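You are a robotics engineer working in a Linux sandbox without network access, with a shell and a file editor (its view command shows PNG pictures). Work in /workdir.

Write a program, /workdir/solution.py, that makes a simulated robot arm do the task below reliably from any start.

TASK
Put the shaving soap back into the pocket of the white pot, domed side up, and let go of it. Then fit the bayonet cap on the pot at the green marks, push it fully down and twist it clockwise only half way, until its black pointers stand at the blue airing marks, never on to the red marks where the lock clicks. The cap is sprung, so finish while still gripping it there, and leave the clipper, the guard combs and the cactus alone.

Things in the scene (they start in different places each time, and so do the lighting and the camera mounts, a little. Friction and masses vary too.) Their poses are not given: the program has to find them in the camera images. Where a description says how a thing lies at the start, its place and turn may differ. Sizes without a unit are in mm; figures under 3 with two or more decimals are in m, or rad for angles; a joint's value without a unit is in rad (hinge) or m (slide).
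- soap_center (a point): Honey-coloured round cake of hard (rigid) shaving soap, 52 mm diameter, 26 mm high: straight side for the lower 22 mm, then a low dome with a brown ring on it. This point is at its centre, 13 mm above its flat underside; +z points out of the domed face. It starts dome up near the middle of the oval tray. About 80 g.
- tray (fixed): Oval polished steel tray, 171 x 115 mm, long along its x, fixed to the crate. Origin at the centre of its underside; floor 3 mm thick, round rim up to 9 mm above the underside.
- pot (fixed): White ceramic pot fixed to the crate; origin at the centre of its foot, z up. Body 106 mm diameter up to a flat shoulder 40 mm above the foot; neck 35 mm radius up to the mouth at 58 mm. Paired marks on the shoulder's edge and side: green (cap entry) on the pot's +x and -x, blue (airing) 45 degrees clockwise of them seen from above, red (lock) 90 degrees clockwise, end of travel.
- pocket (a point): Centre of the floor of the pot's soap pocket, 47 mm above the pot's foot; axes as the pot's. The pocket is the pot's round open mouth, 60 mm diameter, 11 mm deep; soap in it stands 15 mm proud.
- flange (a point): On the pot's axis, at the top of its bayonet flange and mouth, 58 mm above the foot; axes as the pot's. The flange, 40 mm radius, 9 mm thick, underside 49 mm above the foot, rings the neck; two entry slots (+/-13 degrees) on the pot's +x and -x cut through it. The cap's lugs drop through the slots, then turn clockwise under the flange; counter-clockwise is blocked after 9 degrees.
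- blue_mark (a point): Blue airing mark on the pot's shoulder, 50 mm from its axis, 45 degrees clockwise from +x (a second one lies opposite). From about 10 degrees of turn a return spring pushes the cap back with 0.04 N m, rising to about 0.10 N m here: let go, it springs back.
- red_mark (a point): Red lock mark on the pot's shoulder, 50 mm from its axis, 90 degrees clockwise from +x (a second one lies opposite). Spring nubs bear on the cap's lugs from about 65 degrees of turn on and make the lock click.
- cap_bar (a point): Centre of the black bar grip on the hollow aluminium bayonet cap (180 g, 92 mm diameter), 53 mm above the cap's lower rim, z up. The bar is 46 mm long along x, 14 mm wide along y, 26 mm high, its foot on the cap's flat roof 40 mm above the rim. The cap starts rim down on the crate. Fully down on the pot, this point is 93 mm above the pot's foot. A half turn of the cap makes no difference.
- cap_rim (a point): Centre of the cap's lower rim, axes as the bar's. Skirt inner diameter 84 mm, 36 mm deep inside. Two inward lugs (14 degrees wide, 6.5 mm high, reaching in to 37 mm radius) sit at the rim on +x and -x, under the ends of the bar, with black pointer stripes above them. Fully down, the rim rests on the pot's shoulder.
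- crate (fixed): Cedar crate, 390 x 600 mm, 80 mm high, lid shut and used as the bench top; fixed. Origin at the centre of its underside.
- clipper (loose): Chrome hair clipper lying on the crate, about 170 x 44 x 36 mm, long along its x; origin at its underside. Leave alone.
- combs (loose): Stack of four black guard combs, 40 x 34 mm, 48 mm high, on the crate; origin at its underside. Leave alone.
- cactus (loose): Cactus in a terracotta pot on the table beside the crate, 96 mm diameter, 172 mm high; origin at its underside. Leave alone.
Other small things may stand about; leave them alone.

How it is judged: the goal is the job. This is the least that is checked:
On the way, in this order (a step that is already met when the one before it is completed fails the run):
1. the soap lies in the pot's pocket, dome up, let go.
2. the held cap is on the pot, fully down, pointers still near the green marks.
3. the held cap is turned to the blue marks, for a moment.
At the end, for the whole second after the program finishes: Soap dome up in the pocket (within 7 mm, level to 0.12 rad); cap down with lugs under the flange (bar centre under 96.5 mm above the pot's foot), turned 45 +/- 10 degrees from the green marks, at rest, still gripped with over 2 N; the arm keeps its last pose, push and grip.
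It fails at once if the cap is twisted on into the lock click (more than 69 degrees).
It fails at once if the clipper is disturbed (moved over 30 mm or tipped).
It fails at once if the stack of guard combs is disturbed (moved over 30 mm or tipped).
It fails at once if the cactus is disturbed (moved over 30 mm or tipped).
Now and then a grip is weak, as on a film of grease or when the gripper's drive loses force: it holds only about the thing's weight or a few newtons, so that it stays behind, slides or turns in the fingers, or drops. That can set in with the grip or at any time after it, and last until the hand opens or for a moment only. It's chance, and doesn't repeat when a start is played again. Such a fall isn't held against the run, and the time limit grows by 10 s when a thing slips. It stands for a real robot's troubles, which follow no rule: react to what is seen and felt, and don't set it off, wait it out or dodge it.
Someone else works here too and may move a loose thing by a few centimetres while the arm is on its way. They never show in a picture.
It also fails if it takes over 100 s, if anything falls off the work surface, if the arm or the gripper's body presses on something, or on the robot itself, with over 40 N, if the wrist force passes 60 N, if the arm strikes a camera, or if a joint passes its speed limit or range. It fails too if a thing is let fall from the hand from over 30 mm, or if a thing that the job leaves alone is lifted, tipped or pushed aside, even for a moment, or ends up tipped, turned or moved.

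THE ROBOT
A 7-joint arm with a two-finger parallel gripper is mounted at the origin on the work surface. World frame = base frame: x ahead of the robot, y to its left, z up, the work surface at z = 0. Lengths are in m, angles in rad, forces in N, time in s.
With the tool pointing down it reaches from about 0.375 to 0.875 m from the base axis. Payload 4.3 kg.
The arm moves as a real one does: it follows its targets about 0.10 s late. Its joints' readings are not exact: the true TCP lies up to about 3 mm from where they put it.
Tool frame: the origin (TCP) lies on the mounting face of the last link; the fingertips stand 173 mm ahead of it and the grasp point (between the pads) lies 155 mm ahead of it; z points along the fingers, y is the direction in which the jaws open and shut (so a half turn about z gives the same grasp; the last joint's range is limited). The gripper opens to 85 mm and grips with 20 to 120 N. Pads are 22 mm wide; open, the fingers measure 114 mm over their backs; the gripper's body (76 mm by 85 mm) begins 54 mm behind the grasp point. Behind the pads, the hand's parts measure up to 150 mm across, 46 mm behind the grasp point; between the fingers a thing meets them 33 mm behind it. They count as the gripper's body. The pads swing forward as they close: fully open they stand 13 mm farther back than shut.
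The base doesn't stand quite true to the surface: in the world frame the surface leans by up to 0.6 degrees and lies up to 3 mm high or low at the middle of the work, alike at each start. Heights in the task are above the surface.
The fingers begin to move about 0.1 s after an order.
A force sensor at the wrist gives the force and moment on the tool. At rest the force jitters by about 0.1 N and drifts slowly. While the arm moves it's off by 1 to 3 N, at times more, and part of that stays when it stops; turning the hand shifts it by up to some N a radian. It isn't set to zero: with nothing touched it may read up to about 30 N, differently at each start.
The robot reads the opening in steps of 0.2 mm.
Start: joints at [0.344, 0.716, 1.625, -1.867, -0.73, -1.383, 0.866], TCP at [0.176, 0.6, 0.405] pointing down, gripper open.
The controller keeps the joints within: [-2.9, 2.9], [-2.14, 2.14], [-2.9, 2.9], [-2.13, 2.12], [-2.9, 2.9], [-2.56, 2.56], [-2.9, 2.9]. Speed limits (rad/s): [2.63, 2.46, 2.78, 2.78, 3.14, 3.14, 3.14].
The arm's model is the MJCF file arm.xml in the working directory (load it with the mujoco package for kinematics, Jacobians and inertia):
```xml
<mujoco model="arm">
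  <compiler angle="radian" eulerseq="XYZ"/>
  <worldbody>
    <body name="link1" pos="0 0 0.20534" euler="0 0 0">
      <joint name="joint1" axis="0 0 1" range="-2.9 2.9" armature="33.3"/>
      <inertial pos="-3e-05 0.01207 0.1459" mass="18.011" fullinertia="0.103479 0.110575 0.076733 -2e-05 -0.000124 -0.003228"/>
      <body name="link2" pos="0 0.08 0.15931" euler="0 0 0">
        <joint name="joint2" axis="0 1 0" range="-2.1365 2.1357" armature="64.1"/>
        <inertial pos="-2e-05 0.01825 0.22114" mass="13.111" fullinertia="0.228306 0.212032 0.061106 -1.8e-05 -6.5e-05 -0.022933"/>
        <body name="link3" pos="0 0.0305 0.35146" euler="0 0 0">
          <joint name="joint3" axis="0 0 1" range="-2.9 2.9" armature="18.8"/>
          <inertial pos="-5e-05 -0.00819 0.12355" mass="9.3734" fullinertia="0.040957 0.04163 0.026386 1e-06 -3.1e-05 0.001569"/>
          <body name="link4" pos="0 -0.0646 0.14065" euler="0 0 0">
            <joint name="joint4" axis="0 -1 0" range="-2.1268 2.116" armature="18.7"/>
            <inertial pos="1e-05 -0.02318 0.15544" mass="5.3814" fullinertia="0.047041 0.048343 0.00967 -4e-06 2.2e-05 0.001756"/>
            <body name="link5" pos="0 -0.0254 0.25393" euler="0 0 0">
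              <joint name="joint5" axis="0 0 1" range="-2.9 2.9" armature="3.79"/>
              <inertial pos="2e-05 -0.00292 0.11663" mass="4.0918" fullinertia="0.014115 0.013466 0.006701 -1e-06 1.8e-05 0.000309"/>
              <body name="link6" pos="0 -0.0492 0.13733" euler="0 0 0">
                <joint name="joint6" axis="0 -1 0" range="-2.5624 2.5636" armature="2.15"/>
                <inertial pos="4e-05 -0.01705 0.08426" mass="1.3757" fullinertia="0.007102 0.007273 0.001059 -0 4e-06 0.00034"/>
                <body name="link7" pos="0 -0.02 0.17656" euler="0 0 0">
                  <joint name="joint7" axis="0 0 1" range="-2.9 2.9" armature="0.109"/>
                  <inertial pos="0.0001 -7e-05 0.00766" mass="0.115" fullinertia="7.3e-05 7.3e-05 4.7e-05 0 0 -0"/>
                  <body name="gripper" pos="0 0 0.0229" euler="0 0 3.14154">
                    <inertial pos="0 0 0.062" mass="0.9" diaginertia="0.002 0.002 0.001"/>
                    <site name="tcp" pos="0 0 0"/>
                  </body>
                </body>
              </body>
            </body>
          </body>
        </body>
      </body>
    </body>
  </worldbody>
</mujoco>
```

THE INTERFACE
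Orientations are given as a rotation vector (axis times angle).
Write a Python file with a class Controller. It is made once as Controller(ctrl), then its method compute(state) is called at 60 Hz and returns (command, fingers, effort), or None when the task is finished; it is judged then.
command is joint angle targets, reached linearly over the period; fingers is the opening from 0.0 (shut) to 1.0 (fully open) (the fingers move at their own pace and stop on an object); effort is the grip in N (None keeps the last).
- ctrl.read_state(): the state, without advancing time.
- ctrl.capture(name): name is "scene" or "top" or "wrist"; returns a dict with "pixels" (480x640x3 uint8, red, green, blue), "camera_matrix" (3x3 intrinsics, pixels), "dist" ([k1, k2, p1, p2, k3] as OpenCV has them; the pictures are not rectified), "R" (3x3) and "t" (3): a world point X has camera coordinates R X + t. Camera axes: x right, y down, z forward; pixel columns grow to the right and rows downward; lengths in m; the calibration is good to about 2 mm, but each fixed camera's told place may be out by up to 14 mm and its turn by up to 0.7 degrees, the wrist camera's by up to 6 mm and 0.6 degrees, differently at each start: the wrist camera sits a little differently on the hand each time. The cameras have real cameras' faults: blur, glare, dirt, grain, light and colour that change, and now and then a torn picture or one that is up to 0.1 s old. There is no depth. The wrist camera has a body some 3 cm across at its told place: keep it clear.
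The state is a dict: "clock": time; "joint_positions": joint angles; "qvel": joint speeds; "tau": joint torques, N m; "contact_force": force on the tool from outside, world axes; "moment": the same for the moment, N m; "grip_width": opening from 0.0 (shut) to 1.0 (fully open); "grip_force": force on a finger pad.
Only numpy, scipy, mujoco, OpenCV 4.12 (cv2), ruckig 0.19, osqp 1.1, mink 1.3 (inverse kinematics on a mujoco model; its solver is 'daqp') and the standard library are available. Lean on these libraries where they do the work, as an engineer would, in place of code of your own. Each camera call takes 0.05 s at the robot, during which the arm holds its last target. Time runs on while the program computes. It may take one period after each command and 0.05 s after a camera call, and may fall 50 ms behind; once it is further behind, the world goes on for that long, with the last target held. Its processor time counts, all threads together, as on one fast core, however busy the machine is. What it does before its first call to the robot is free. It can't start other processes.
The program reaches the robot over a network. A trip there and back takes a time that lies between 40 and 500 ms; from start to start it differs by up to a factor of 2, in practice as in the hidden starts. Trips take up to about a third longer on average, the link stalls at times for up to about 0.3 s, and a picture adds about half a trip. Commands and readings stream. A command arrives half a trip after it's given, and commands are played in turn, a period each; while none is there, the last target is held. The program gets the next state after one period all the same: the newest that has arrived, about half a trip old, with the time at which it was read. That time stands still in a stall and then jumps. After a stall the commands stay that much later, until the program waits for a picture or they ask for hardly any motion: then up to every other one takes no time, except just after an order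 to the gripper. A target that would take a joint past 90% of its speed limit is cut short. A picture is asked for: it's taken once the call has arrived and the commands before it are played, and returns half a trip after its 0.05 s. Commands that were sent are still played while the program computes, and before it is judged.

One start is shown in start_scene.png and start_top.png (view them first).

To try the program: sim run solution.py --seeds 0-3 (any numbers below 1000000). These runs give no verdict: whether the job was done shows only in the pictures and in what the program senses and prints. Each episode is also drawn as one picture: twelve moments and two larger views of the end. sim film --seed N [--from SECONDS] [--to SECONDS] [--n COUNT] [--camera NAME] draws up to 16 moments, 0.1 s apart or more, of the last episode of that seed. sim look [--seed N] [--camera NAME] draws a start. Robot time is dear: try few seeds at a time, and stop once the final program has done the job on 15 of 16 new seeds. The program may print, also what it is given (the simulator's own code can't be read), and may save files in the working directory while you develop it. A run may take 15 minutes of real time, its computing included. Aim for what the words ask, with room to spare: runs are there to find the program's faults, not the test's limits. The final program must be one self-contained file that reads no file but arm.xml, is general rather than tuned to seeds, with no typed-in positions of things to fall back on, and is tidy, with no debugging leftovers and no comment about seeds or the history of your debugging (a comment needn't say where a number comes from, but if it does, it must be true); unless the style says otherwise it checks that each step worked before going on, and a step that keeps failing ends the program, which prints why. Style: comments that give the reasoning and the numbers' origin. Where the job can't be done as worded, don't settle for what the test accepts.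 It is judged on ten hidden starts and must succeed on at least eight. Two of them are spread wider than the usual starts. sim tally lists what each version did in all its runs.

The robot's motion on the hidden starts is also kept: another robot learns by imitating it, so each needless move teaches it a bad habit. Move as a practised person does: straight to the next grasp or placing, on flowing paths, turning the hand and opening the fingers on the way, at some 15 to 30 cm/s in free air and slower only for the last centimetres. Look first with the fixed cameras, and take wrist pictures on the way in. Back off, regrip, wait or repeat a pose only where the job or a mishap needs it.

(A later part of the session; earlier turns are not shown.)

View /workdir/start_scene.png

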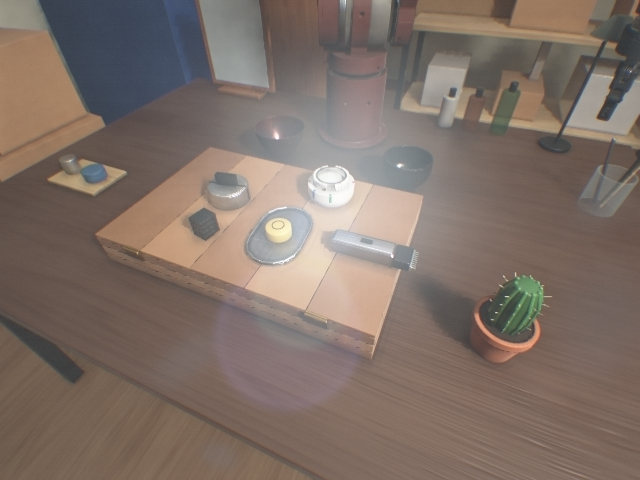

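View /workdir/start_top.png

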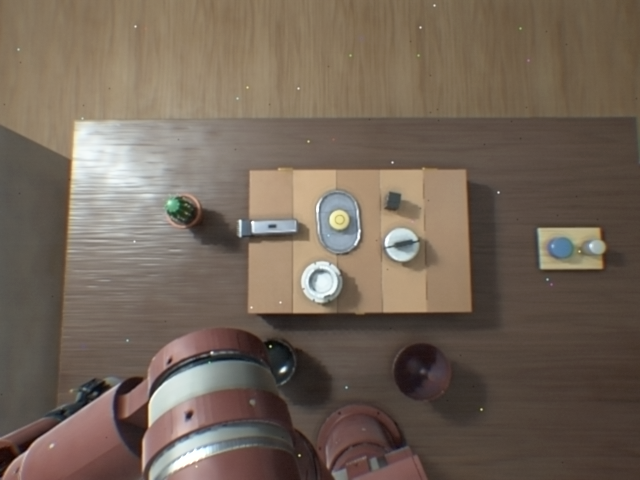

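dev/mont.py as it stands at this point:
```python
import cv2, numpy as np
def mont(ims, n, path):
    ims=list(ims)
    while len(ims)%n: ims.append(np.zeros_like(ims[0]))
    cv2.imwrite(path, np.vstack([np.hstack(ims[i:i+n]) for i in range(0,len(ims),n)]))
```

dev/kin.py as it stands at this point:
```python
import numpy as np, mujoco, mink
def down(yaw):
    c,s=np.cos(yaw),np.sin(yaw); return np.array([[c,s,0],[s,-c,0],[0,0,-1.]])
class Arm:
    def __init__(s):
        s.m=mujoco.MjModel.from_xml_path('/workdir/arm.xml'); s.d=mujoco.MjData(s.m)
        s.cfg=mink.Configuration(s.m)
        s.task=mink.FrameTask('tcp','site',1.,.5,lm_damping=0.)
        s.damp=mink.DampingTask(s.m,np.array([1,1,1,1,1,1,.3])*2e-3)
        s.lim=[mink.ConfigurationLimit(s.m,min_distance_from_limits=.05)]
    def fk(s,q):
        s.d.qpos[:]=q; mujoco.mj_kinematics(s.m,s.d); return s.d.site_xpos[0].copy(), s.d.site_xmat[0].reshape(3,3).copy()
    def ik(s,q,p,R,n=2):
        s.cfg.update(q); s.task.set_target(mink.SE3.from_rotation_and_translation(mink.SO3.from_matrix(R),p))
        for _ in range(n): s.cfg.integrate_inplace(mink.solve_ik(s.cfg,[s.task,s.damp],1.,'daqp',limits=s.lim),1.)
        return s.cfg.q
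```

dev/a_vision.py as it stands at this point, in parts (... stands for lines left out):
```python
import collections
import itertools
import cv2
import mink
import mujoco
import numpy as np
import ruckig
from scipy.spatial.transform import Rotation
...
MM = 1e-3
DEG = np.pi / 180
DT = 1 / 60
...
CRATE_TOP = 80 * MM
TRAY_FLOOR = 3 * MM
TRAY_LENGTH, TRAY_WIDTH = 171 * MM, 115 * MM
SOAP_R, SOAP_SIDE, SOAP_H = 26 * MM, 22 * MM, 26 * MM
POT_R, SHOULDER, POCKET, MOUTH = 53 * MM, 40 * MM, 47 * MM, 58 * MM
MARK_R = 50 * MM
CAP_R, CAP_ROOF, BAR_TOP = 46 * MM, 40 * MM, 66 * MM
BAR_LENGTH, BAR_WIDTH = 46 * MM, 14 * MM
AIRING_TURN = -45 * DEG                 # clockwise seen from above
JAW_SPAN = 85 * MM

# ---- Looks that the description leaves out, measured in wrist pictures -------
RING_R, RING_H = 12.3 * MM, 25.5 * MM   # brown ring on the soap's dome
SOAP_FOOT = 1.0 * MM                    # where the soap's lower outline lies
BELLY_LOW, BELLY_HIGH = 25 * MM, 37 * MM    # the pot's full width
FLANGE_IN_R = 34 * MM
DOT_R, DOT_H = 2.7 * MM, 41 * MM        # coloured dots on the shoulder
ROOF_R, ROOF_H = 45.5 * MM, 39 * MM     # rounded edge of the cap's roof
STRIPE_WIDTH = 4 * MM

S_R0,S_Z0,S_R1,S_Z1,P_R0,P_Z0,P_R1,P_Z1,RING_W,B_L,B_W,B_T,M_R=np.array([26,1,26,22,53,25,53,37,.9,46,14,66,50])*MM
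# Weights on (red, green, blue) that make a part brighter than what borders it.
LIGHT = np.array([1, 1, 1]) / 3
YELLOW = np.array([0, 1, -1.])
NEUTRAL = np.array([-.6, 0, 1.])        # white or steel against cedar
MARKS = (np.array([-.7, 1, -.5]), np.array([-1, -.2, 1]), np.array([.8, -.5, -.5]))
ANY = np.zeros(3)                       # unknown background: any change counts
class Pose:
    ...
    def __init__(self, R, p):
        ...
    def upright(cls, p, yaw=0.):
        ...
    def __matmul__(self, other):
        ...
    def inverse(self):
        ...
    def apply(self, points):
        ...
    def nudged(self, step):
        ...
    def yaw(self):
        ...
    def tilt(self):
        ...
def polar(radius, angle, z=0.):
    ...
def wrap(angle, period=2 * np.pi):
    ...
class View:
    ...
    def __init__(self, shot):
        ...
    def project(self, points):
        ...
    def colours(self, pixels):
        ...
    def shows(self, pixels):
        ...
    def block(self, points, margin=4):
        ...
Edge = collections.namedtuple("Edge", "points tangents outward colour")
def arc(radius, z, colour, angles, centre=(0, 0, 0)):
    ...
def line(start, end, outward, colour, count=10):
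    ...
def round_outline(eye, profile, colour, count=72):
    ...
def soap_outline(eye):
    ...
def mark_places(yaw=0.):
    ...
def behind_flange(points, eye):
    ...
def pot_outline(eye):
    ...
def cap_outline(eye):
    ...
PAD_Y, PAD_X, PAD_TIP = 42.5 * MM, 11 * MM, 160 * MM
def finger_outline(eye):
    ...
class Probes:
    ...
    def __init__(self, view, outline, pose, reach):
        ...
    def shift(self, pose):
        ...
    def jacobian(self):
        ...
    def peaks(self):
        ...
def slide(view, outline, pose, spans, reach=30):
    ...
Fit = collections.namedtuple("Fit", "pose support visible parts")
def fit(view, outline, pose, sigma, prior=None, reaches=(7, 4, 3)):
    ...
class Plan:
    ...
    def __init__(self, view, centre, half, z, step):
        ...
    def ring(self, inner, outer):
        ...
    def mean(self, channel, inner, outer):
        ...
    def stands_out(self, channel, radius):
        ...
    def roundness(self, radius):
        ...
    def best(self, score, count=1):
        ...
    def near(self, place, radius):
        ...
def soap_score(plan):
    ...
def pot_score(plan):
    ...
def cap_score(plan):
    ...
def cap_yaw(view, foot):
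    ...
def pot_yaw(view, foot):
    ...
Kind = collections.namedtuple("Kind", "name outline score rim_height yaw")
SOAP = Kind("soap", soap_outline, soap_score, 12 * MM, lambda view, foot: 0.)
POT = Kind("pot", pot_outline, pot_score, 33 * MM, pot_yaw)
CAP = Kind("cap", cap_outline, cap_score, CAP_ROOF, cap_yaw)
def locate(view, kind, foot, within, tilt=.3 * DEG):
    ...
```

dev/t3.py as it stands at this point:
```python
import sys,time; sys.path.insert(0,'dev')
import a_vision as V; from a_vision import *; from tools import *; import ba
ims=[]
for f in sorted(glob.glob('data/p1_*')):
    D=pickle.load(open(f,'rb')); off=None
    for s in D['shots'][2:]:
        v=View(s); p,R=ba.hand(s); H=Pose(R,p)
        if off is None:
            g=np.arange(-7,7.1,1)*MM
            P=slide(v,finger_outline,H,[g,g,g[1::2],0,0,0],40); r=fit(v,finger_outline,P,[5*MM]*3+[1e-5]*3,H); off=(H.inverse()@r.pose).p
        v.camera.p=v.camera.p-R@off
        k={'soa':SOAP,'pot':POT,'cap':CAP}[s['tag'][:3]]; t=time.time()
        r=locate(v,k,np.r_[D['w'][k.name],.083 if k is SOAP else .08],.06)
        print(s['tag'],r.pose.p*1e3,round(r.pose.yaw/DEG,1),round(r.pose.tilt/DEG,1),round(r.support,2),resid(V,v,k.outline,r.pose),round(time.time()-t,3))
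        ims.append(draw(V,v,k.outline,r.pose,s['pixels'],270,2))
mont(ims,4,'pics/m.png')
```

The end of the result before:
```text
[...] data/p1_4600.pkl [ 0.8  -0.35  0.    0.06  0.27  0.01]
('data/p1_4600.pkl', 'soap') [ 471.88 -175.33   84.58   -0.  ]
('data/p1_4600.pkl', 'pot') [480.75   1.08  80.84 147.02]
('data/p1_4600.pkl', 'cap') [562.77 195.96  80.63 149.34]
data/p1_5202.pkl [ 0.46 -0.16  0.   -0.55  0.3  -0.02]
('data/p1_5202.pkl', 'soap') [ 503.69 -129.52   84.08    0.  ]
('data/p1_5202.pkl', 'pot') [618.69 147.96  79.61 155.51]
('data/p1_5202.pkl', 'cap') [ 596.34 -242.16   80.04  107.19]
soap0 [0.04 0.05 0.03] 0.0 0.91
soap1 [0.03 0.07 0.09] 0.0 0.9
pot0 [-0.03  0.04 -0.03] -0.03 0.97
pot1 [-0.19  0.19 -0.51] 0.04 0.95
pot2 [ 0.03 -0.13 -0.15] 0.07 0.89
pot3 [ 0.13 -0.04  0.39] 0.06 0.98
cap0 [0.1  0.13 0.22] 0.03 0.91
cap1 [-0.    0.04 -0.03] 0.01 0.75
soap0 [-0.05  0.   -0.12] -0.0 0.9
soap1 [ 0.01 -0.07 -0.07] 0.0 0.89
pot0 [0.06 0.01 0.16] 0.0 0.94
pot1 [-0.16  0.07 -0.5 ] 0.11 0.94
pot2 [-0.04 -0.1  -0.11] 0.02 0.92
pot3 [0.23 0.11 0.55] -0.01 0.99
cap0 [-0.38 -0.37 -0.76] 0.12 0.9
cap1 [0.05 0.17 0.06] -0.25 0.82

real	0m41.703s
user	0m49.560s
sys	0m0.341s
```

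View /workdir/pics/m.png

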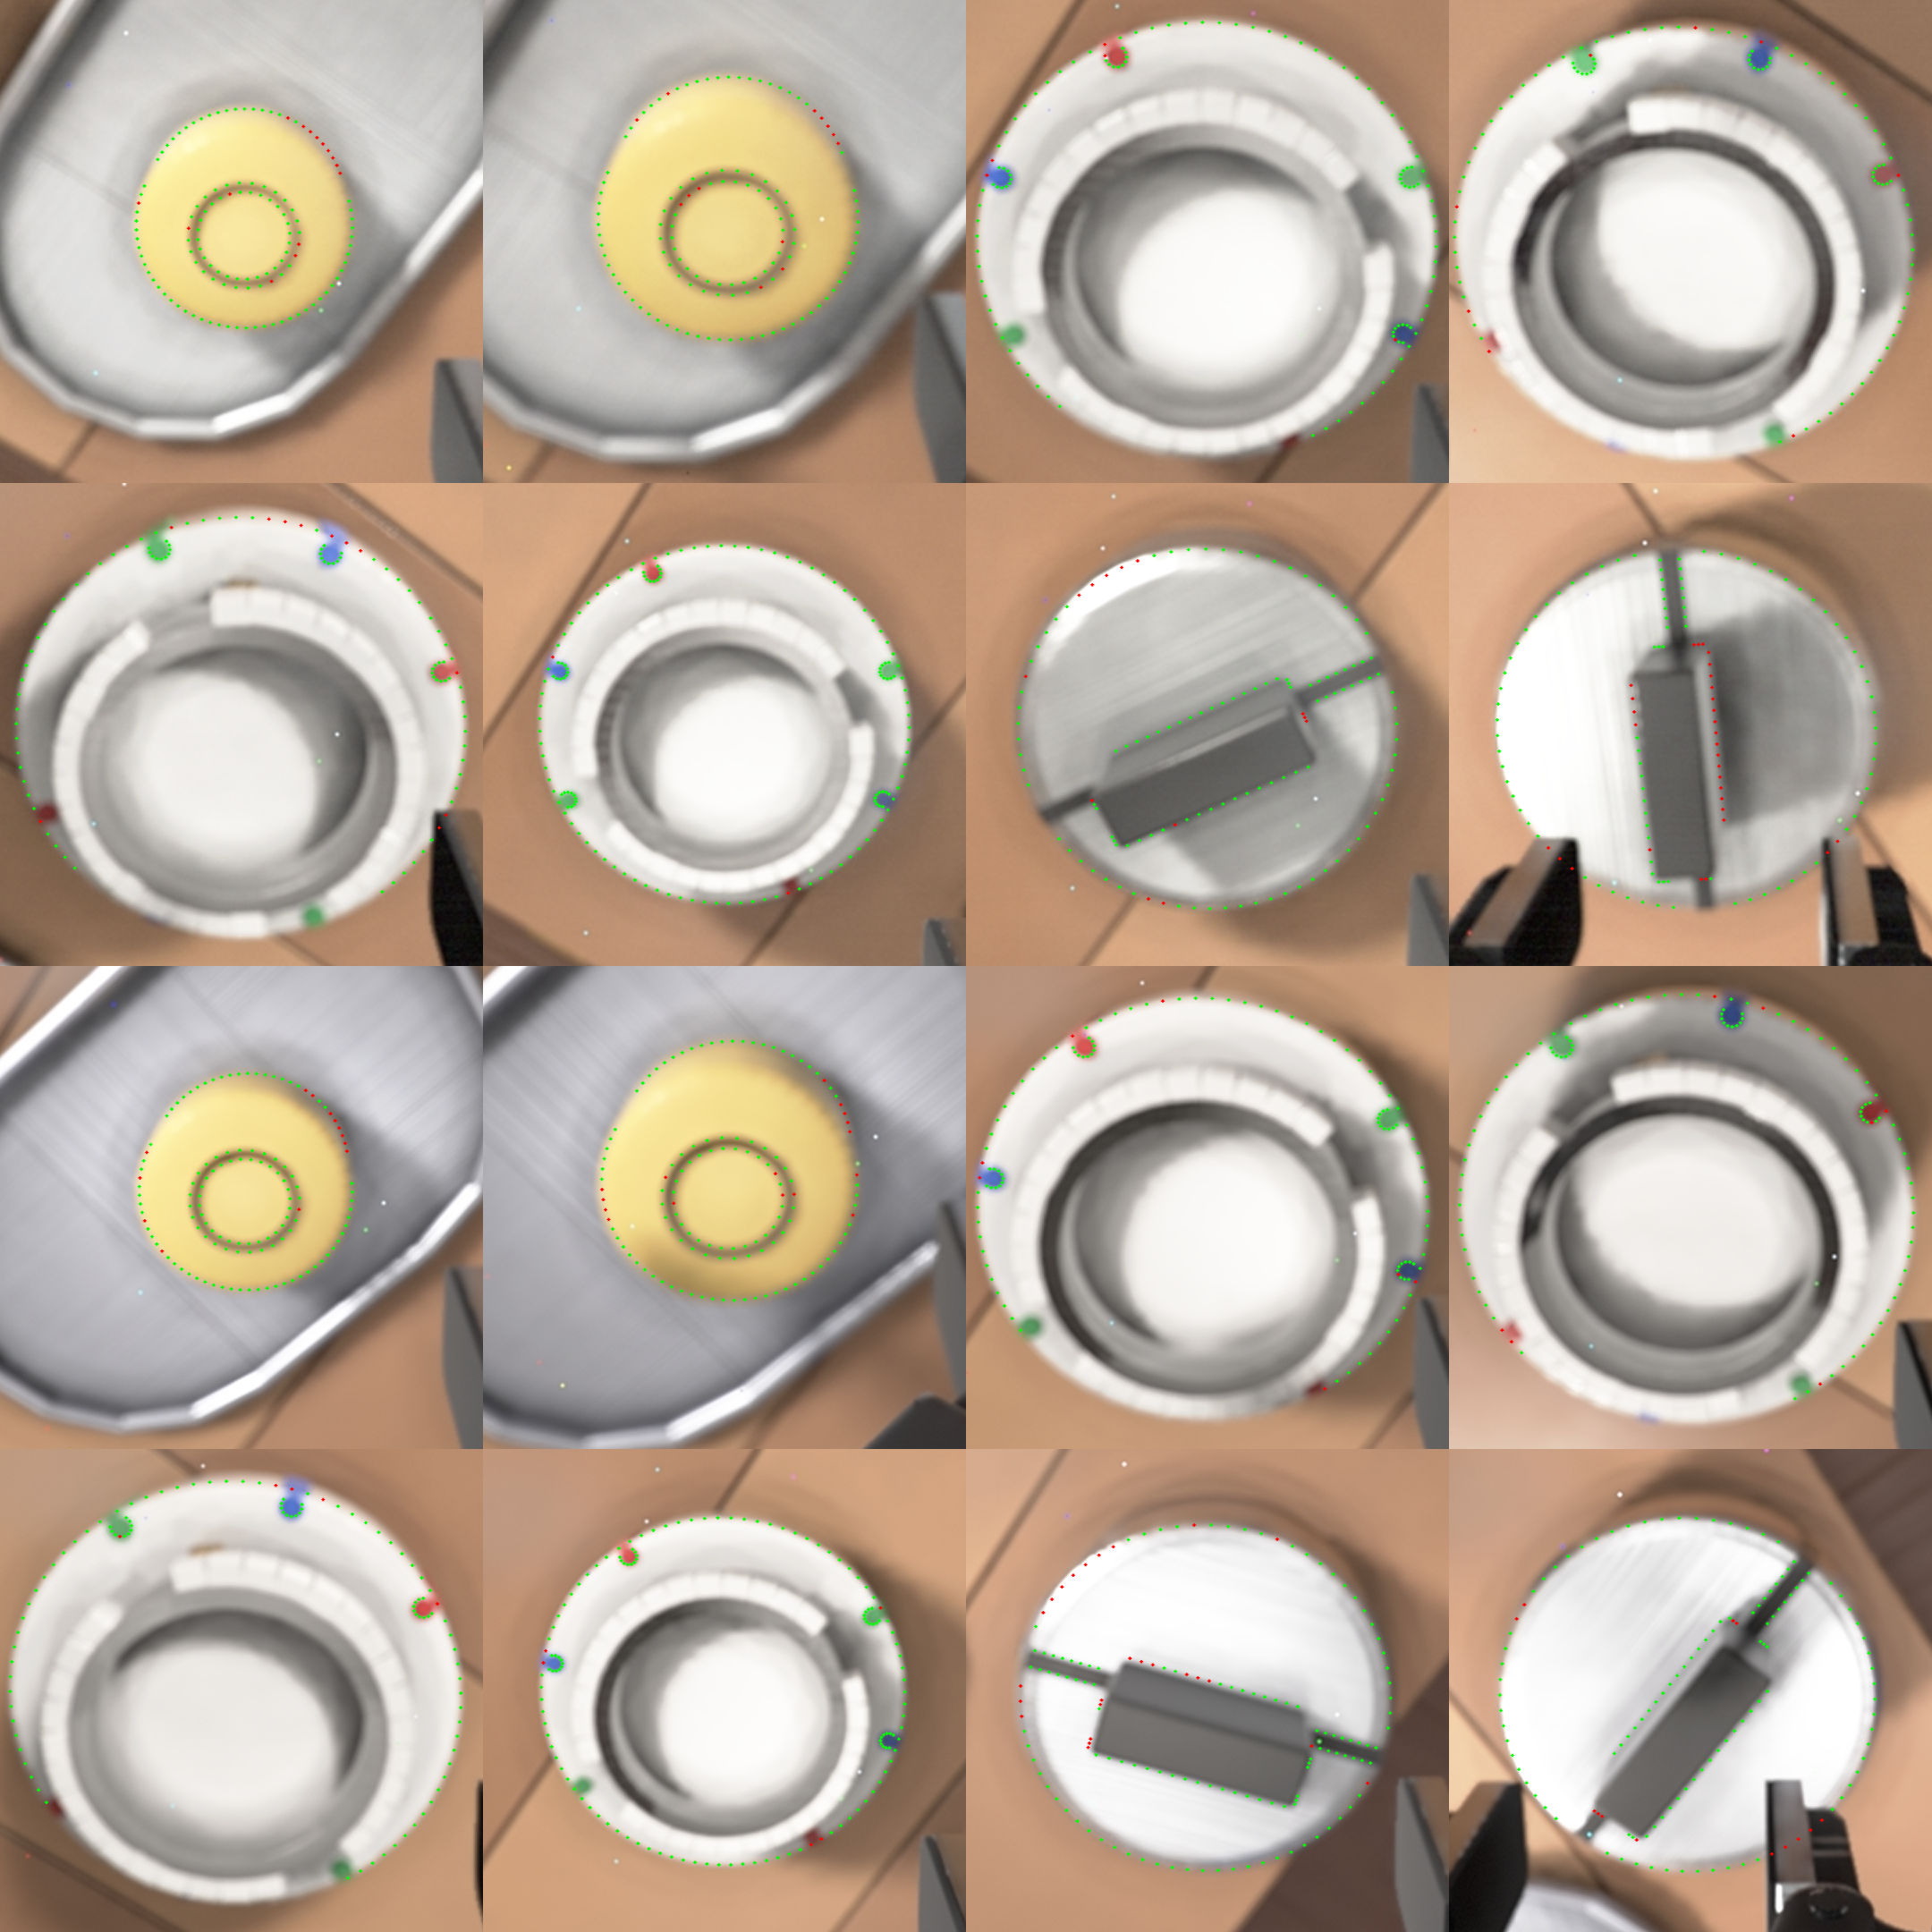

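```bash
cd /workdir; python - <<'E'
s=open('dev/a_vision.py').read()
s=s.replace("np.array([26,1,26,22,53,25,53,37,.9,46,14,66,50])","np.array([26,2.4,26,20,53,37,53,40,1.1,45.3,13.3,65.4,50])")
s=s.replace("12.3 * MM, 25.5","12.0 * MM, 25.5").replace("2.7 * MM, 41","2.3 * MM, 41").replace("45.5 * MM, 39 * MM","43.9 * MM, 39.4 * MM").replace("STRIPE_WIDTH = 4 *","STRIPE_WIDTH = 4.2 *")
open('dev/a_vision.py','w').write(s)
E
cat > dev/b_probe.py <<'E'

def hand_pose(h):
    c,s=np.cos(h[3]),np.sin(h[3]); return Pose([[c,s,0],[s,-c,0],[0,0,-1]],h[:3])
class Arm:
    def __init__(s):
        s.m=mujoco.MjModel.from_xml_path('arm.xml'); s.d=mujoco.MjData(s.m)
        s.cfg=mink.Configuration(s.m)
        s.task=mink.FrameTask('tcp','site',1.,.5)
        s.post=mink.PostureTask(s.m,[1e-3,1e-3,.1,1e-3,1e-3,1e-3,1e-3])
        s.lim=[mink.ConfigurationLimit(s.m,min_distance_from_limits=.02)]
    def fk(s,q):
        s.d.qpos[:]=q; mujoco.mj_kinematics(s.m,s.d); return Pose(s.d.site_xmat[0].reshape(3,3).copy(),s.d.site_xpos[0].copy())
    def ik(s,q,P,el):
        s.cfg.update(q); s.task.set_target(mink.SE3.from_rotation_and_translation(mink.SO3.from_matrix(P.R),P.p)); t=q.copy(); t[2]=el; s.post.set_target(t)
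        for _ in range(2): s.cfg.integrate_inplace(mink.solve_ik(s.cfg,[s.task,s.post],1.,'daqp',limits=s.lim),1.)
        return s.cfg.q
def stroke(d,v,a=.6,j=2.):
    if d<1e-6: return np.ones(1)
    i=ruckig.InputParameter(1); i.target_position=[d]; i.max_velocity=[v]; i.max_acceleration=[a]; i.max_jerk=[j]
    t=ruckig.Trajectory(1); ruckig.Ruckig(1).calculate(i,t)
    return np.array([t.at_time(min(k*DT,t.duration))[0][0]/d for k in range(1,int(t.duration/DT)+2)])
np.set_printoptions(precision=2,suppress=True,linewidth=170)
class Controller:
    def __init__(s, ctrl):
        s.c=ctrl; s.a=Arm(); s.st=ctrl.read_state(); s.q=np.array(s.st['joint_positions'])
        P=s.a.fk(s.q); s.pose=np.r_[P.p,P.yaw]; s.f=1.; s.e=30.; s.el=s.q[2]
        s.shots=[]; s.log=[]; s.g=s.run(); s.tag=''
    def shot(s,n,tag):
        c=s.c.capture(n); st=s.c.read_state(); s.shots.append(dict(c,cam=n,tag=tag,state=st,pose=s.pose.copy())); s.st=st; return View(c)
    def go(s,goal,v=.25,first=False):
        a=s.pose.copy(); goal=np.array(goal,float); el=s.el
        for u in stroke(max(np.linalg.norm(goal[:3]-a[:3]),abs(goal[3]-a[3])*.2),v):
            s.pose=a+(goal-a)*u
            if first:
                r=np.hypot(*a[:2])*(1-u)+u*np.hypot(*goal[:2]); s.pose[:2]*=r/np.hypot(*s.pose[:2]); s.el=el*(1-u); s.pose[2]=a[2]+(goal[2]-a[2])*u**4
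            s.q=s.a.ik(s.q,hand_pose(s.pose),s.el); yield
    def wait(s,t):
        for _ in range(int(t*60)): yield
    def look(s,goal,tag,**k):
        yield from s.go(goal,**k); yield from s.wait(.25); v=s.shot('wrist',tag); H=v.camera@s.mount.inverse(); s.H=H
        if s.off is None:
            g=np.arange(-7,7.1,1)*MM
            P=slide(v,finger_outline,H,[g,g,g[1::2],0,0,0],40); r=fit(v,finger_outline,P,[5*MM]*3+[1e-5]*3,H); s.off=(H.inverse()@r.pose).p; print('off',s.off*1e3,r.support)
        v.camera.p=v.camera.p-H.R@s.off; return v
    def touch(s,tag,v=.003,lim=8,maxd=.02):
        yield from s.wait(.7); f0=s.st['contact_force'].copy(); s.tag=tag; z0=s.pose[2]
        while s.st['contact_force'][2]-f0[2]<lim and z0-s.pose[2]<maxd:
            s.pose[2]-=v*DT; s.q=s.a.ik(s.q,hand_pose(s.pose),s.el); yield
        yield from s.wait(1.5); s.tag=''
    def run(s):
        top=s.shot('top','top'); v=s.shot('wrist','start'); s.mount=s.a.fk(s.q).inverse()@v.camera; s.off=None; print(s.mount.p*1e3)
        pl=Plan(top,(.575,0),(.3,.48),.12,.0025); w={k.name:pl.best(k.score(pl))[0][0][:2] for k in (SOAP,POT,CAP)}; s.w=w; print(w)
        v=yield from s.look([*w['pot'],.335,1.2],'pot0',first=True); pot=locate(v,POT,np.r_[w['pot'],.08],.04); print('pot',pot.pose.p*1e3,pot.pose.yaw/DEG,pot.support); pot=pot.pose
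        v=yield from s.look([*w['pot'],.335,-.9],'pot1')
        s.f=0; yield from s.go([*pot.p[:2],pot.p[2]+POCKET+.173+.007,-.9],.08); yield from s.touch('pocket',.002,4)
        yield from s.go([*pot.p[:2],.345,-.9]); s.f=1
        v=yield from s.look([*w['soap'],.33,1.2],'soap0'); so=locate(v,SOAP,np.r_[w['soap'],.083],.06); print('soap',so.pose.p*1e3,so.support); so=so.pose
        yield from s.go([*so.p[:2],.31,1.2]); yield from s.go([*so.p[:2],so.p[2]+.169+.014,1.2],.1); s.f=0; s.tag='close'; yield from s.wait(1.2); s.tag=''
        yield from s.go([*so.p[:2],.183+.16,1.2]); yield from s.look([*pot.p[:2],.183+.16,1.2],'heldsoap')
        yield from s.go([*pot.p[:2],pot.p[2]+POCKET+.183+.004,1.2],.04); yield from s.touch('soap',.002,4,.008)
        s.f=1; yield from s.wait(.6); v=yield from s.look([*pot.p[:2],.335,1.2],'potsoap')
        v=yield from s.look([*w['cap'],.335,.6],'cap0'); cap=locate(v,CAP,np.r_[w['cap'],.08],.06); print('cap',cap.pose.p*1e3,cap.pose.yaw/DEG,cap.support); cap=cap.pose
        y=wrap(cap.yaw,np.pi); v=yield from s.look([*cap.p[:2],.335,y],'cap1')
        yield from s.go([*cap.p[:2],cap.p[2]+.048+.173,y],.1); s.f=0; yield from s.wait(1.4)
        yield from s.go([*cap.p[:2],.221+.168,y]); y2=wrap(pot.yaw-.3,np.pi)+.3
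        yield from s.look([*pot.p[:2],.221+.168,y2],'heldcap')
        yield from s.go([*pot.p[:2],pot.p[2]+.221+.062,y2],.05); yield from s.touch('cap',.003,5,.028)
        yield from s.look(s.pose,'down'); s.tag='twist'
        if s.pose[2]<pot.p[2]+.221+.043:
            yield from s.go(s.pose+[0,0,0,AIRING_TURN],.1); yield from s.wait(1); yield from s.look(s.pose,'end')
    def compute(s,st):
        s.st=st; s.log.append((st,s.pose.copy(),s.q.copy(),s.tag))
        try: next(s.g)
        except StopIteration:
            import pickle
            pickle.dump(dict(shots=s.shots,log=s.log,w=s.w),open('/workdir/data/p2_%d.pkl'%int(s.w['soap'][0]*1e4+s.w['pot'][1]*1e3),'wb')); return None
        return s.q,s.f,s.e
E
cat dev/a_vision.py dev/b_probe.py > dev/probe2.py; sim run dev/probe2.py --seeds 12; ls data
python - <<'E'
import sys,pickle,glob; sys.path.insert(0,'dev')
from mont import *; from kin import *
np.set_printoptions(precision=2,suppress=True,linewidth=170); a=Arm()
for f in sorted(glob.glob('data/p2_*')):
    D=pickle.load(open(f,'rb'))
    mont([s['pixels'][...,::-1] for s in D['shots'] if s['tag'] in('soap0','heldsoap','potsoap','cap1','heldcap','down','end','pot0','cap0')],3,'pics/m.png')
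    last=''
    for i,l in enumerate(D['log']):
        if l[3]!=last: f0=l[0]['contact_force']; m0=l[0]['moment']; last=l[3]
        if l[3] and i%(12 if l[3]!='close' else 5)==0: P=a.fk(l[0]['joint_positions']); print(l[3],round(l[0]['clock'],2),round(l[1][2]*1e3,2),round(P[0][2]*1e3,2),(P[0]-l[1][:3])[:2]*1e3,l[0]['contact_force']-f0,l[0]['moment']-m0,round(l[0]['grip_width']*85,1),round(l[0]['grip_force'],1))
E
```

View /workdir/pics/m.png

```text
seed 12: ran (58.66 s)
  peaks (forces smoothed over 0.04 s; joint_speed as a share of its limit): {'wrist_N': 34.74, 'joint_speed': 0.46}
  printed:
    [72.62 17.82 29.93]
    {'soap': array([ 0.54, -0.08]), 'pot': array([0.54, 0.11]), 'cap': array([ 0.46, -0.22])}
    off [ 3.64  0.72 -6.37] 0.9821428571428571
    pot [537.38  97.3   80.73] 157.45207368850058 0.9326923076923077
    soap [543.55 -96.71  84.27] 0.953125
    cap [ 453.68 -233.87   80.25] 144.24003636769325 0.8569017682756697
seed 12 drawn, picture: /workdir/pics/film_4_12.png
1 run
look
p0.pkl
p1_4600.pkl
p1_5202.pkl
p2_5532.pkl
pocket 9.03 307.66 307.16 [-0.24 -0.51] [0.14 0.35 0.04] [-0.01 -0.02  0.01] 0.0 0.0
pocket 9.23 307.26 307.65 [-0.19 -0.5 ] [-0.07  0.07  0.38] [ 0.02 -0.01 -0.01] 0.0 0.0
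pocket 9.43 306.86 307.65 [ 0.04 -0.43] [-0.08  0.08  0.02] [ 0.01 -0.02 -0.01] 0.0 0.0
pocket 9.63 306.46 307.65 [ 0.08 -0.42] [ 0.11 -0.11  0.33] [-0.01 -0.03 -0.01] 0.0 0.0
pocket 9.82 306.06 307.66 [ 0.35 -0.35] [-0.18  0.2   0.06] [ 0.01 -0.03 -0.  ] 0.0 0.0
pocket 10.03 305.66 307.65 [ 0.47 -0.32] [ 0.08 -0.04  0.03] [ 0.   -0.02 -0.01] 0.0 0.0
pocket 10.23 305.26 306.79 [ 0.54 -0.3 ] [ 0.11 -0.04 -0.15] [-0.01 -0.02 -0.  ] 0.0 0.0
pocket 10.42 304.86 305.88 [ 0.6  -0.28] [ 0.05 -0.11 -0.11] [ 0.   -0.02 -0.01] 0.0 0.0
pocket 10.63 304.46 305.2 [ 0.12 -0.41] [-0.06  0.07 -0.06] [ 0.   -0.02 -0.01] 0.0 0.0
pocket 10.83 304.06 304.74 [ 0.05 -0.43] [0.34 0.12 0.16] [ 0.01 -0.02 -0.02] 0.0 0.0
pocket 11.03 303.66 304.41 [ 0.17 -0.4 ] [-0.08 -0.24  0.18] [ 0.01 -0.03 -0.02] 0.0 0.0
pocket 11.23 303.26 304.0 [ 0.17 -0.4 ] [-0.11 -0.06  0.03] [ 0.02 -0.03 -0.01] 0.0 0.0
pocket 11.43 302.86 303.41 [-0.14 -0.48] [ 0.05 -0.18  0.32] [ 0.02 -0.02 -0.01] 0.0 0.0
pocket 11.63 302.46 303.06 [ 0.   -0.19] [-0.12 -0.05  0.22] [ 0.02 -0.04 -0.01] 0.0 0.0
pocket 11.83 302.06 302.7 [ 0.13 -0.03] [-0.16 -0.12  0.27] [ 0.01 -0.03 -0.01] 0.0 0.0
pocket 12.01 301.89 302.55 [0.15 0.18] [-0.41 -6.61 10.34] [-1.3   0.06  0.01] 0.0 5.0
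pocket 12.23 301.89 302.5 [0.17 0.18] [-3.09 -6.98 19.68] [-1.35  0.6   0.01] 0.0 9.7
pocket 12.43 301.89 302.5 [0.16 0.17] [-3.08 -7.28 19.96] [-1.35  0.61 -0.  ] 0.0 9.8
pocket 12.63 301.89 302.51 [0.16 0.17] [-3.05 -7.01 19.77] [-1.36  0.62 -0.  ] 0.0 9.8
pocket 12.84 301.89 302.5 [0.16 0.18] [-3.21 -6.76 19.69] [-1.35  0.61  0.  ] 0.0 9.8
pocket 13.03 301.89 302.5 [0.16 0.17] [-3.12 -6.69 19.74] [-1.34  0.61 -0.  ] 0.0 9.8
pocket 13.23 301.89 302.51 [0.16 0.17] [-3.13 -6.86 19.85] [-1.35  0.62  0.01] 0.0 9.8
close 18.98 267.27 275.69 [-0.62 -0.46] [0. 0. 0.] [0. 0. 0.] 85.0 0.0
close 19.06 267.27 269.63 [-0.8  -0.44] [-0.41  0.09  0.33] [ 0.   -0.03 -0.  ] 85.0 0.0
close 19.15 267.27 265.97 [-0.8  -0.55] [-0.5  -0.03  0.21] [-0.03 -0.03 -0.01] 85.0 0.0
close 19.23 267.27 265.64 [-0.55 -0.58] [-0.23 -0.02  0.7 ] [-0.02 -0.01  0.01] 85.0 0.0
close 19.32 267.27 265.65 [-0.5  -0.52] [-0.23  0.03  0.63] [-0.03 -0.03  0.  ] 82.7 0.0
close 19.4 267.27 265.85 [-0.4  -0.24] [-0.19 -0.08  0.7 ] [-0.02 -0.03 -0.  ] 71.8 0.0
close 19.48 267.27 266.33 [-0.26  0.02] [-0.24  0.11  0.53] [-0.02 -0.03 -0.01] 60.1 0.0
close 19.55 267.27 266.78 [-0.14  0.12] [-6.31  1.05 28.  ] [0.39 1.16 0.02] 50.6 29.1
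close 19.65 267.27 267.23 [-0.08  0.12] [-0.32 -0.2  -0.28] [-0.   -0.03  0.01] 50.4 31.3
close 19.73 267.27 267.25 [-0.08  0.12] [-0.28 -0.11 -0.4 ] [-0.02 -0.04 -0.01] 50.4 31.3
close 19.82 267.27 267.25 [-0.08  0.12] [ 0.01 -0.08 -0.28] [-0.01 -0.04 -0.  ] 50.4 31.3
close 19.9 267.27 267.25 [-0.08  0.12] [-0.39 -0.11 -0.4 ] [-0.01 -0.03 -0.  ] 50.4 31.3
close 19.98 267.27 267.25 [-0.07  0.12] [-0.33 -0.11 -0.45] [-0.02 -0.04  0.01] 50.4 31.3
close 20.07 267.27 267.25 [-0.08  0.12] [-0.16 -0.18 -0.5 ] [-0.02 -0.03  0.  ] 50.4 31.3
close 20.15 267.27 267.25 [-0.07  0.12] [-0.43 -0.32 -0.47] [-0.01 -0.04 -0.  ] 50.4 31.3
soap 25.22 314.46 314.06 [-0.18  0.12] [-0.01  0.08  0.06] [ 0.   -0.01 -0.01] 50.4 31.3
soap 25.41 314.06 314.05 [0.   0.18] [ 0.25  0.09 -0.23] [ 0.   -0.01 -0.02] 50.4 31.3
soap 25.61 313.66 314.05 [0.03 0.18] [-0.14  0.19  0.01] [ 0.01 -0.03  0.01] 50.4 31.3
soap 25.8 313.26 314.05 [0.3  0.26] [-0.24  0.24  0.08] [ 0.02 -0.02 -0.01] 50.4 31.3
soap 26.01 312.86 314.05 [0.32 0.26] [-0.46  0.26 -0.17] [ 0.02 -0.01 -0.02] 50.4 31.3
soap 26.21 312.46 313.66 [-0.04  0.17] [-0.24  0.06 -0.02] [ 0.01 -0.   -0.03] 50.4 31.3
soap 26.42 312.06 313.63 [0.09 0.2 ] [-0.26  0.1  -0.03] [ 0.02  0.   -0.  ] 50.4 31.3
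soap 26.6 311.66 313.37 [0.21 0.23] [ 0.04  0.04 -0.  ] [ 0.03 -0.   -0.01] 50.4 31.3
soap 26.8 311.26 312.12 [0.14 0.21] [-0.13  0.25 -0.29] [ 0.01 -0.03 -0.  ] 50.4 31.3
soap 27.01 310.86 311.34 [-0.19  0.13] [-0.05 -0.06 -0.22] [ 0.01 -0.02 -0.02] 50.4 31.3
soap 27.2 310.46 311.13 [-0.05  0.16] [-0.99  0.67  3.66] [ 0.08  0.23 -0.01] 50.4 31.7
soap 27.4 310.43 311.03 [-0.02  0.17] [-3.17  0.08 13.69] [ 0.09  0.77 -0.02] 50.4 32.5
soap 27.61 310.43 310.98 [-0.    0.17] [-4.84  0.1  19.97] [0.09 1.08 0.01] 50.4 33.0
soap 27.81 310.43 310.98 [-0.    0.16] [-5.07  0.09 20.  ] [ 0.09  1.08 -0.01] 50.4 33.0
soap 28.01 310.43 310.98 [-0.    0.16] [-4.86  0.26 19.87] [ 0.11  1.07 -0.02] 50.4 33.0
soap 28.2 310.43 310.98 [-0.    0.16] [-5.08  0.28 20.13] [0.11 1.11 0.01] 50.4 33.0
soap 28.39 310.43 310.98 [-0.    0.16] [-5.06  0.2  19.82] [0.08 1.09 0.  ] 50.4 33.0
soap 28.61 310.43 310.98 [-0.    0.16] [-5.06  0.31 19.84] [0.09 1.09 0.01] 50.4 33.0
cap 43.37 363.58 363.07 [0.04 0.24] [ 0.16 -0.07  0.03] [-0.02 -0.01 -0.  ] 13.3 29.9
cap 43.57 362.98 363.07 [0.05 0.25] [-0.05  0.01  0.09] [ 0.01  0.01 -0.  ] 13.3 29.9
cap 43.76 362.38 363.35 [0.22 0.3 ] [0.18 0.42 0.14] [ 0.02  0.01 -0.  ] 13.3 29.9
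cap 43.96 361.78 363.03 [0.01 0.37] [ 0.08 -0.26  0.05] [ 0.01  0.   -0.  ] 13.3 29.9
cap 44.17 361.18 362.72 [-0.13  0.33] [-0.06  0.09  0.11] [0.   0.01 0.  ] 13.3 29.9
cap 44.37 360.58 362.6 [-0.03  0.36] [ 0.05  0.03 -0.33] [ 0.01 -0.01 -0.  ] 13.3 29.9
cap 44.57 359.98 362.11 [-0.07  0.27] [0.09 0.11 0.34] [ 0.01  0.   -0.01] 13.3 29.9
cap 44.77 359.38 360.59 [-0.07  0.04] [0.06 0.14 0.24] [ 0.01  0.   -0.01] 13.3 29.9
cap 44.97 358.78 359.75 [-0.08  0.03] [0.31 0.36 0.06] [-0.    0.01  0.01] 13.3 29.9
cap 45.17 358.18 359.25 [-0.07  0.04] [ 0.15 -0.05  0.16] [ 0.    0.01 -0.  ] 13.3 29.9
cap 45.36 357.58 358.61 [-0.08  0.04] [0.01 0.07 0.23] [0.   0.02 0.01] 13.3 29.9
cap 45.57 356.98 357.97 [-0.07  0.04] [-0.01  0.02  0.09] [ 0.02 -0.   -0.  ] 13.3 29.9
cap 45.77 356.38 357.38 [-0.07  0.03] [0.01 0.02 0.04] [ 0.   -0.01 -0.  ] 13.3 29.9
cap 45.97 355.78 356.78 [-0.07  0.03] [ 0.12 -0.08  0.06] [-0.   -0.   -0.01] 13.3 29.9
cap 46.17 355.18 356.18 [-0.07  0.04] [-0.11 -0.06  0.23] [ 0.01 -0.01 -0.  ] 13.3 29.9
cap 46.37 354.58 355.58 [-0.07  0.03] [-0.07  0.04  0.3 ] [ 0.01 -0.01  0.01] 13.3 29.9
cap 46.57 353.98 354.97 [-0.07  0.03] [ 0.08 -0.    0.41] [ 0.02 -0.01 -0.  ] 13.3 29.9
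cap 46.77 353.38 354.38 [-0.07  0.03] [0.17 0.34 0.34] [ 0.    0.   -0.01] 13.3 29.9
cap 46.97 352.78 353.77 [-0.07  0.03] [-0.18  0.15  0.42] [-0.    0.01  0.03] 13.3 29.9
cap 47.09 352.18 353.4 [-0.07  0.04] [0.04 0.22 0.28] [-0.01 -0.    0.  ] 13.3 29.9
cap 47.37 351.58 352.63 [-0.08  0.03] [0.22 0.15 0.37] [-0.01 -0.01 -0.01] 13.3 29.9
cap 47.57 350.98 352.34 [-0.03  0.03] [0.1  0.26 0.38] [ 0.01 -0.02 -0.01] 13.3 29.9
cap 47.76 350.38 351.71 [-0.01 -0.09] [-0.01  0.1   0.45] [ 0.02 -0.01  0.  ] 13.3 29.9
cap 47.98 349.78 351.06 [-0.   -0.08] [0.02 0.13 0.47] [ 0.   -0.01  0.01] 13.3 29.9
cap 48.16 349.18 350.53 [-0.   -0.08] [0.07 0.   0.46] [0. 0. 0.] 13.3 29.9
cap 48.37 348.58 349.85 [-0.    0.22] [0.08 0.09 0.17] [ 0.01 -0.    0.  ] 13.3 29.9
cap 48.56 347.98 349.26 [0.   0.28] [0.03 0.08 0.5 ] [ 0.   -0.01 -0.  ] 13.3 29.9
cap 48.77 347.38 348.64 [0.   0.28] [0.35 0.22 0.47] [ 0.   -0.02 -0.01] 13.3 29.9
cap 48.96 346.78 348.07 [0.   0.28] [0.02 0.23 0.46] [ 0.01 -0.03  0.  ] 13.3 29.9
cap 49.16 346.18 347.47 [0.05 0.02] [0.13 0.11 0.65] [-0.   -0.01  0.01] 13.3 29.9
cap 49.38 345.58 346.82 [ 0.07 -0.09] [0.08 0.21 0.63] [-0.   -0.02 -0.01] 13.3 29.9
cap 49.57 344.98 346.24 [ 0.07 -0.09] [0.15 0.28 0.27] [-0.   -0.    0.02] 13.3 29.9
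cap 49.77 344.38 345.64 [ 0.07 -0.09] [0.03 0.42 0.71] [ 0.02 -0.01  0.02] 13.3 29.9
cap 49.97 343.78 345.04 [ 0.07 -0.09] [-0.06  0.26  0.64] [-0.01 -0.   -0.02] 13.3 29.9
cap 50.17 343.18 344.44 [ 0.07 -0.09] [-0.1   0.2   0.36] [-0.01  0.    0.02] 13.3 29.9
cap 50.36 342.58 343.87 [ 0.07 -0.09] [0.09 0.31 0.42] [-0.01 -0.   -0.01] 13.3 29.9
cap 50.57 341.98 343.24 [ 0.07 -0.09] [0.04 0.35 0.48] [ 0.   -0.    0.01] 13.3 29.9
cap 50.77 341.38 342.64 [ 0.07 -0.1 ] [-0.05  0.24  0.41] [ 0.02 -0.02  0.02] 13.3 29.9
cap 50.98 340.78 342.01 [ 0.07 -0.09] [-0.02  0.25  0.57] [ 0.01 -0.01  0.  ] 13.3 29.9
cap 51.17 340.18 341.44 [ 0.07 -0.09] [-0.23  0.18  0.31] [0.   0.01 0.  ] 13.3 29.9
cap 51.37 339.58 340.85 [ 0.08 -0.09] [0.23 0.52 3.24] [ 0.03 -0.01 -0.01] 13.3 30.3
cap 51.56 339.48 340.77 [ 0.12 -0.08] [-2.71  1.19 16.08] [ 0.08  0.54 -0.  ] 13.3 32.0
cap 51.77 339.48 340.72 [ 0.27 -0.06] [-6.81 -0.18 35.92] [-0.23  1.31  0.01] 13.3 34.8
cap 51.97 339.48 340.72 [ 0.27 -0.06] [-6.62 -0.37 36.08] [-0.22  1.31 -0.  ] 13.3 34.8
cap 52.16 339.48 340.72 [ 0.27 -0.06] [-6.74 -0.15 36.15] [-0.23  1.32 -0.01] 13.3 34.8
cap 52.36 339.48 340.71 [ 0.27 -0.06] [-6.7 -0.2 35.9] [-0.22  1.32 -0.  ] 13.3 34.8
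cap 52.57 339.48 340.72 [ 0.27 -0.06] [-6.88 -0.21 35.95] [-0.25  1.32  0.02] 13.3 34.8
cap 52.77 339.48 340.72 [ 0.27 -0.06] [-6.74 -0.08 35.99] [-0.23  1.32  0.01] 13.3 34.8
twist 53.75 339.48 340.71 [ 0.27 -0.06] [ 0.09 -0.03  0.43] [ 0.01 -0.03  0.01] 13.3 34.8
twist 53.96 339.48 340.72 [ 0.27 -0.06] [ 0.34 -0.09 -0.03] [ 0.02 -0.04  0.04] 13.3 34.9
twist 54.16 339.48 340.72 [0.62 0.04] [ 6.13  0.4  -4.92] [ 0.03 -1.09  0.3 ] 13.3 34.3
twist 54.35 339.48 340.72 [0.69 0.06] [ 7.04  0.1  -5.78] [ 0.05 -1.19  0.32] 13.3 34.3
twist 54.56 339.48 340.72 [0.69 0.07] [ 7.56  1.73 -5.44] [ 0.26 -1.17  0.42] 13.3 34.5
twist 54.75 339.48 340.72 [0.69 0.08] [ 6.83  1.91 -5.44] [ 0.38 -1.05  0.46] 13.3 34.7
twist 54.96 339.48 340.72 [0.69 0.08] [ 6.69  3.76 -4.82] [ 0.54 -0.95  0.51] 13.3 34.9
twist 55.14 339.48 340.72 [0.69 0.09] [ 6.68  4.73 -4.51] [ 0.71 -0.9   0.54] 13.3 35.1
twist 55.37 339.48 340.72 [0.69 0.1 ] [ 6.23  5.65 -4.07] [ 0.93 -0.82  0.6 ] 13.3 35.3
twist 55.56 339.48 340.72 [0.69 0.11] [ 6.96  6.4  -4.13] [ 1.14 -0.81  0.62] 13.3 35.5
twist 55.76 339.48 340.72 [0.69 0.11] [ 6.93  7.26 -4.02] [ 1.24 -0.77  0.64] 13.3 35.6
twist 55.97 339.48 340.72 [0.69 0.12] [ 6.7   7.26 -4.05] [ 1.26 -0.78  0.63] 13.3 35.6
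twist 56.16 339.48 340.72 [0.69 0.11] [ 6.87  7.23 -4.1 ] [ 1.26 -0.77  0.65] 13.3 35.6
twist 56.35 339.48 340.72 [0.69 0.11] [ 6.78  7.16 -3.96] [ 1.26 -0.78  0.66] 13.3 35.6
twist 56.55 339.48 340.72 [0.69 0.11] [ 6.84  7.49 -4.01] [ 1.28 -0.79  0.64] 13.3 35.6
twist 56.76 339.48 340.72 [0.69 0.11] [ 6.64  7.35 -4.05] [ 1.28 -0.77  0.64] 13.3 35.6
```

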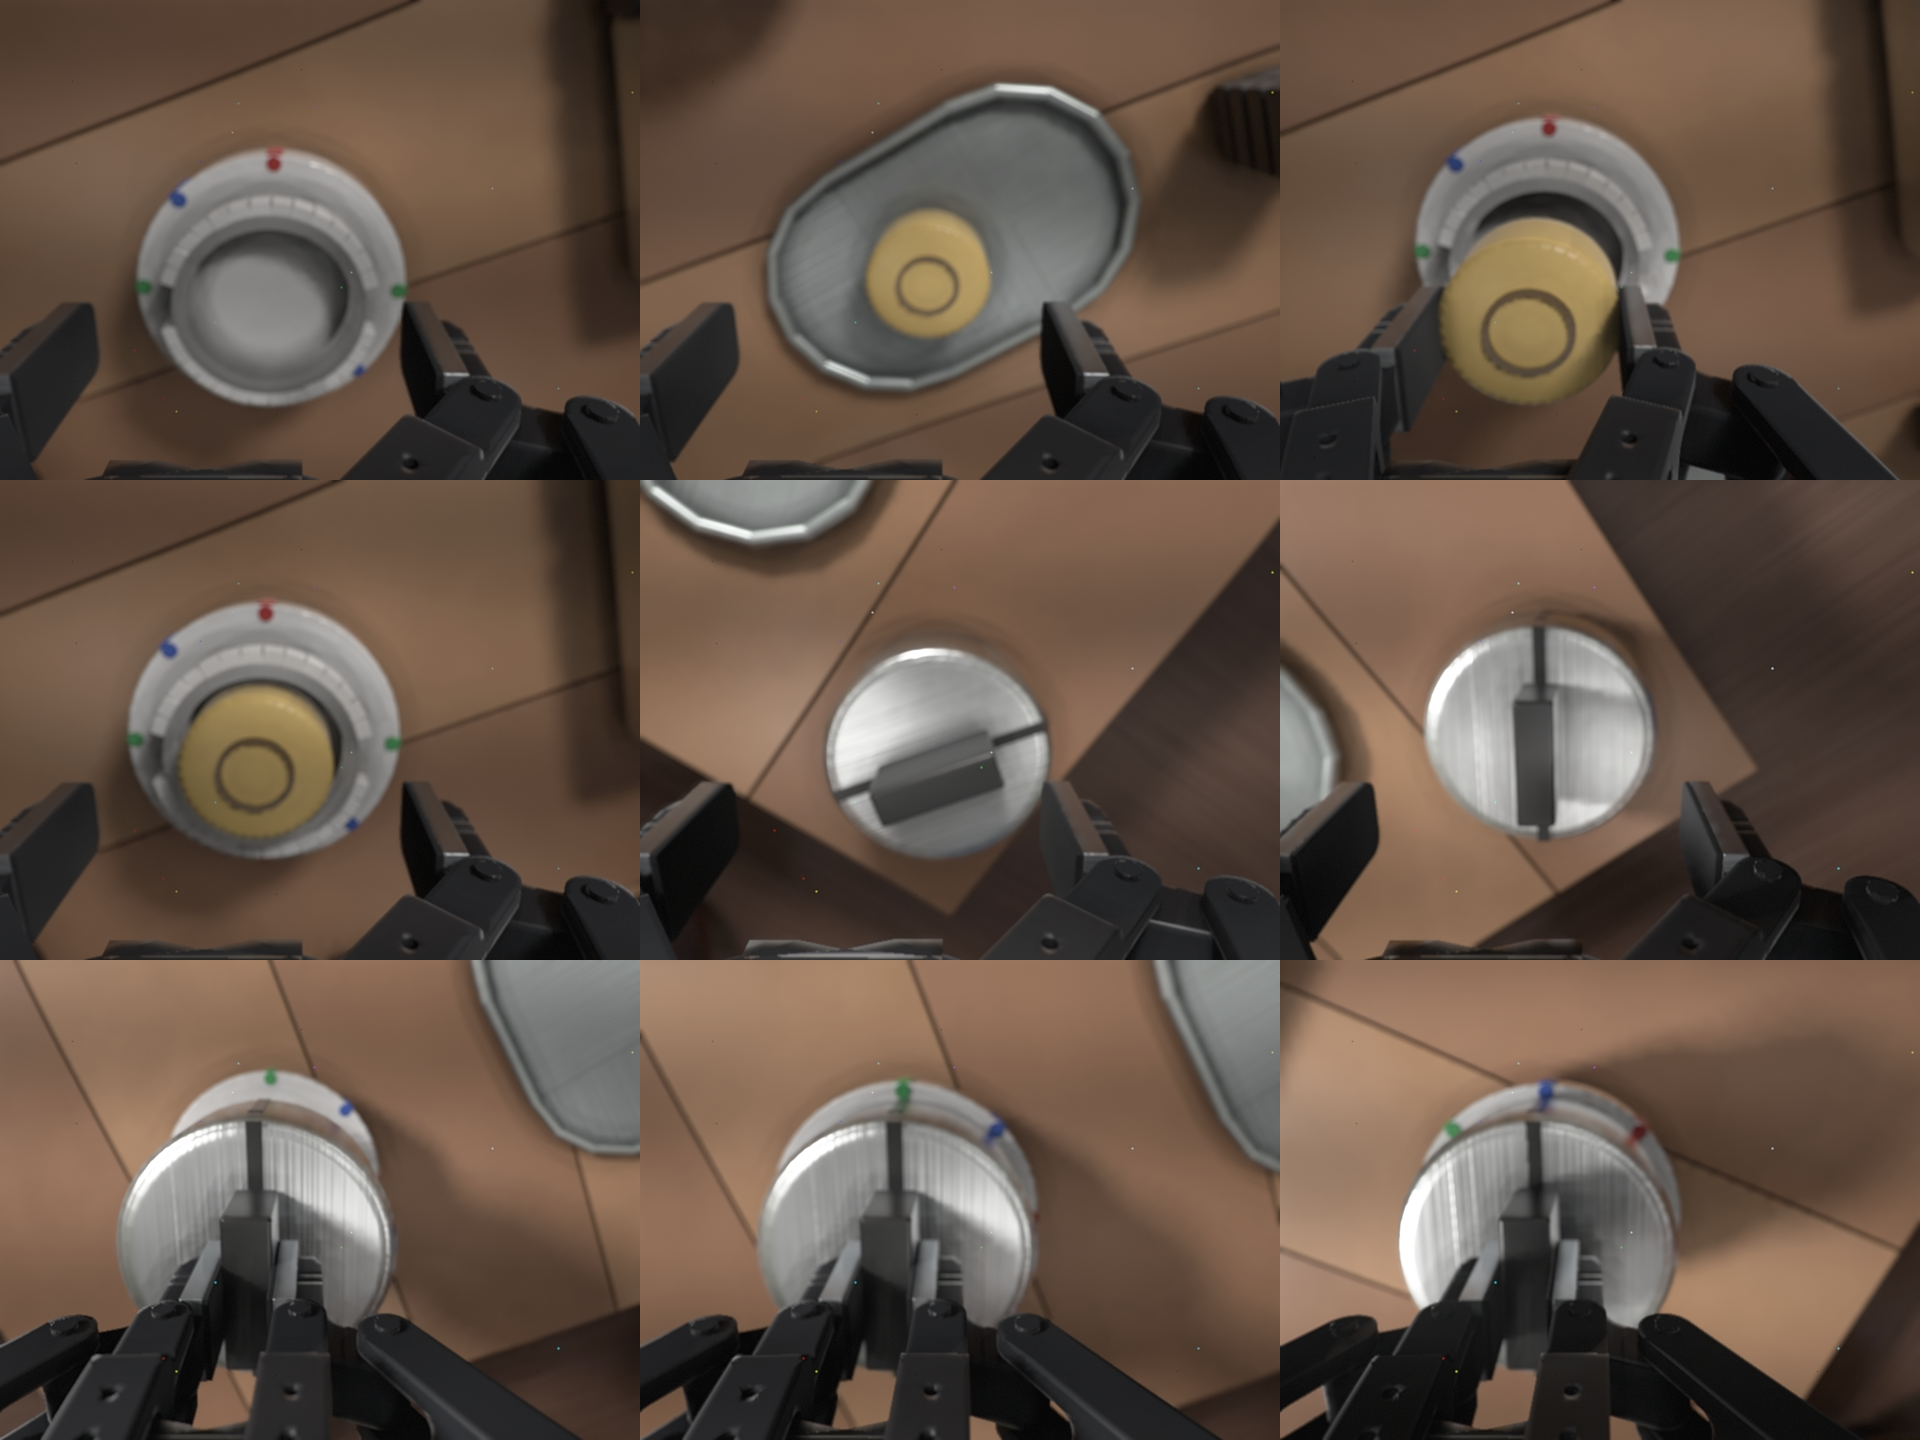

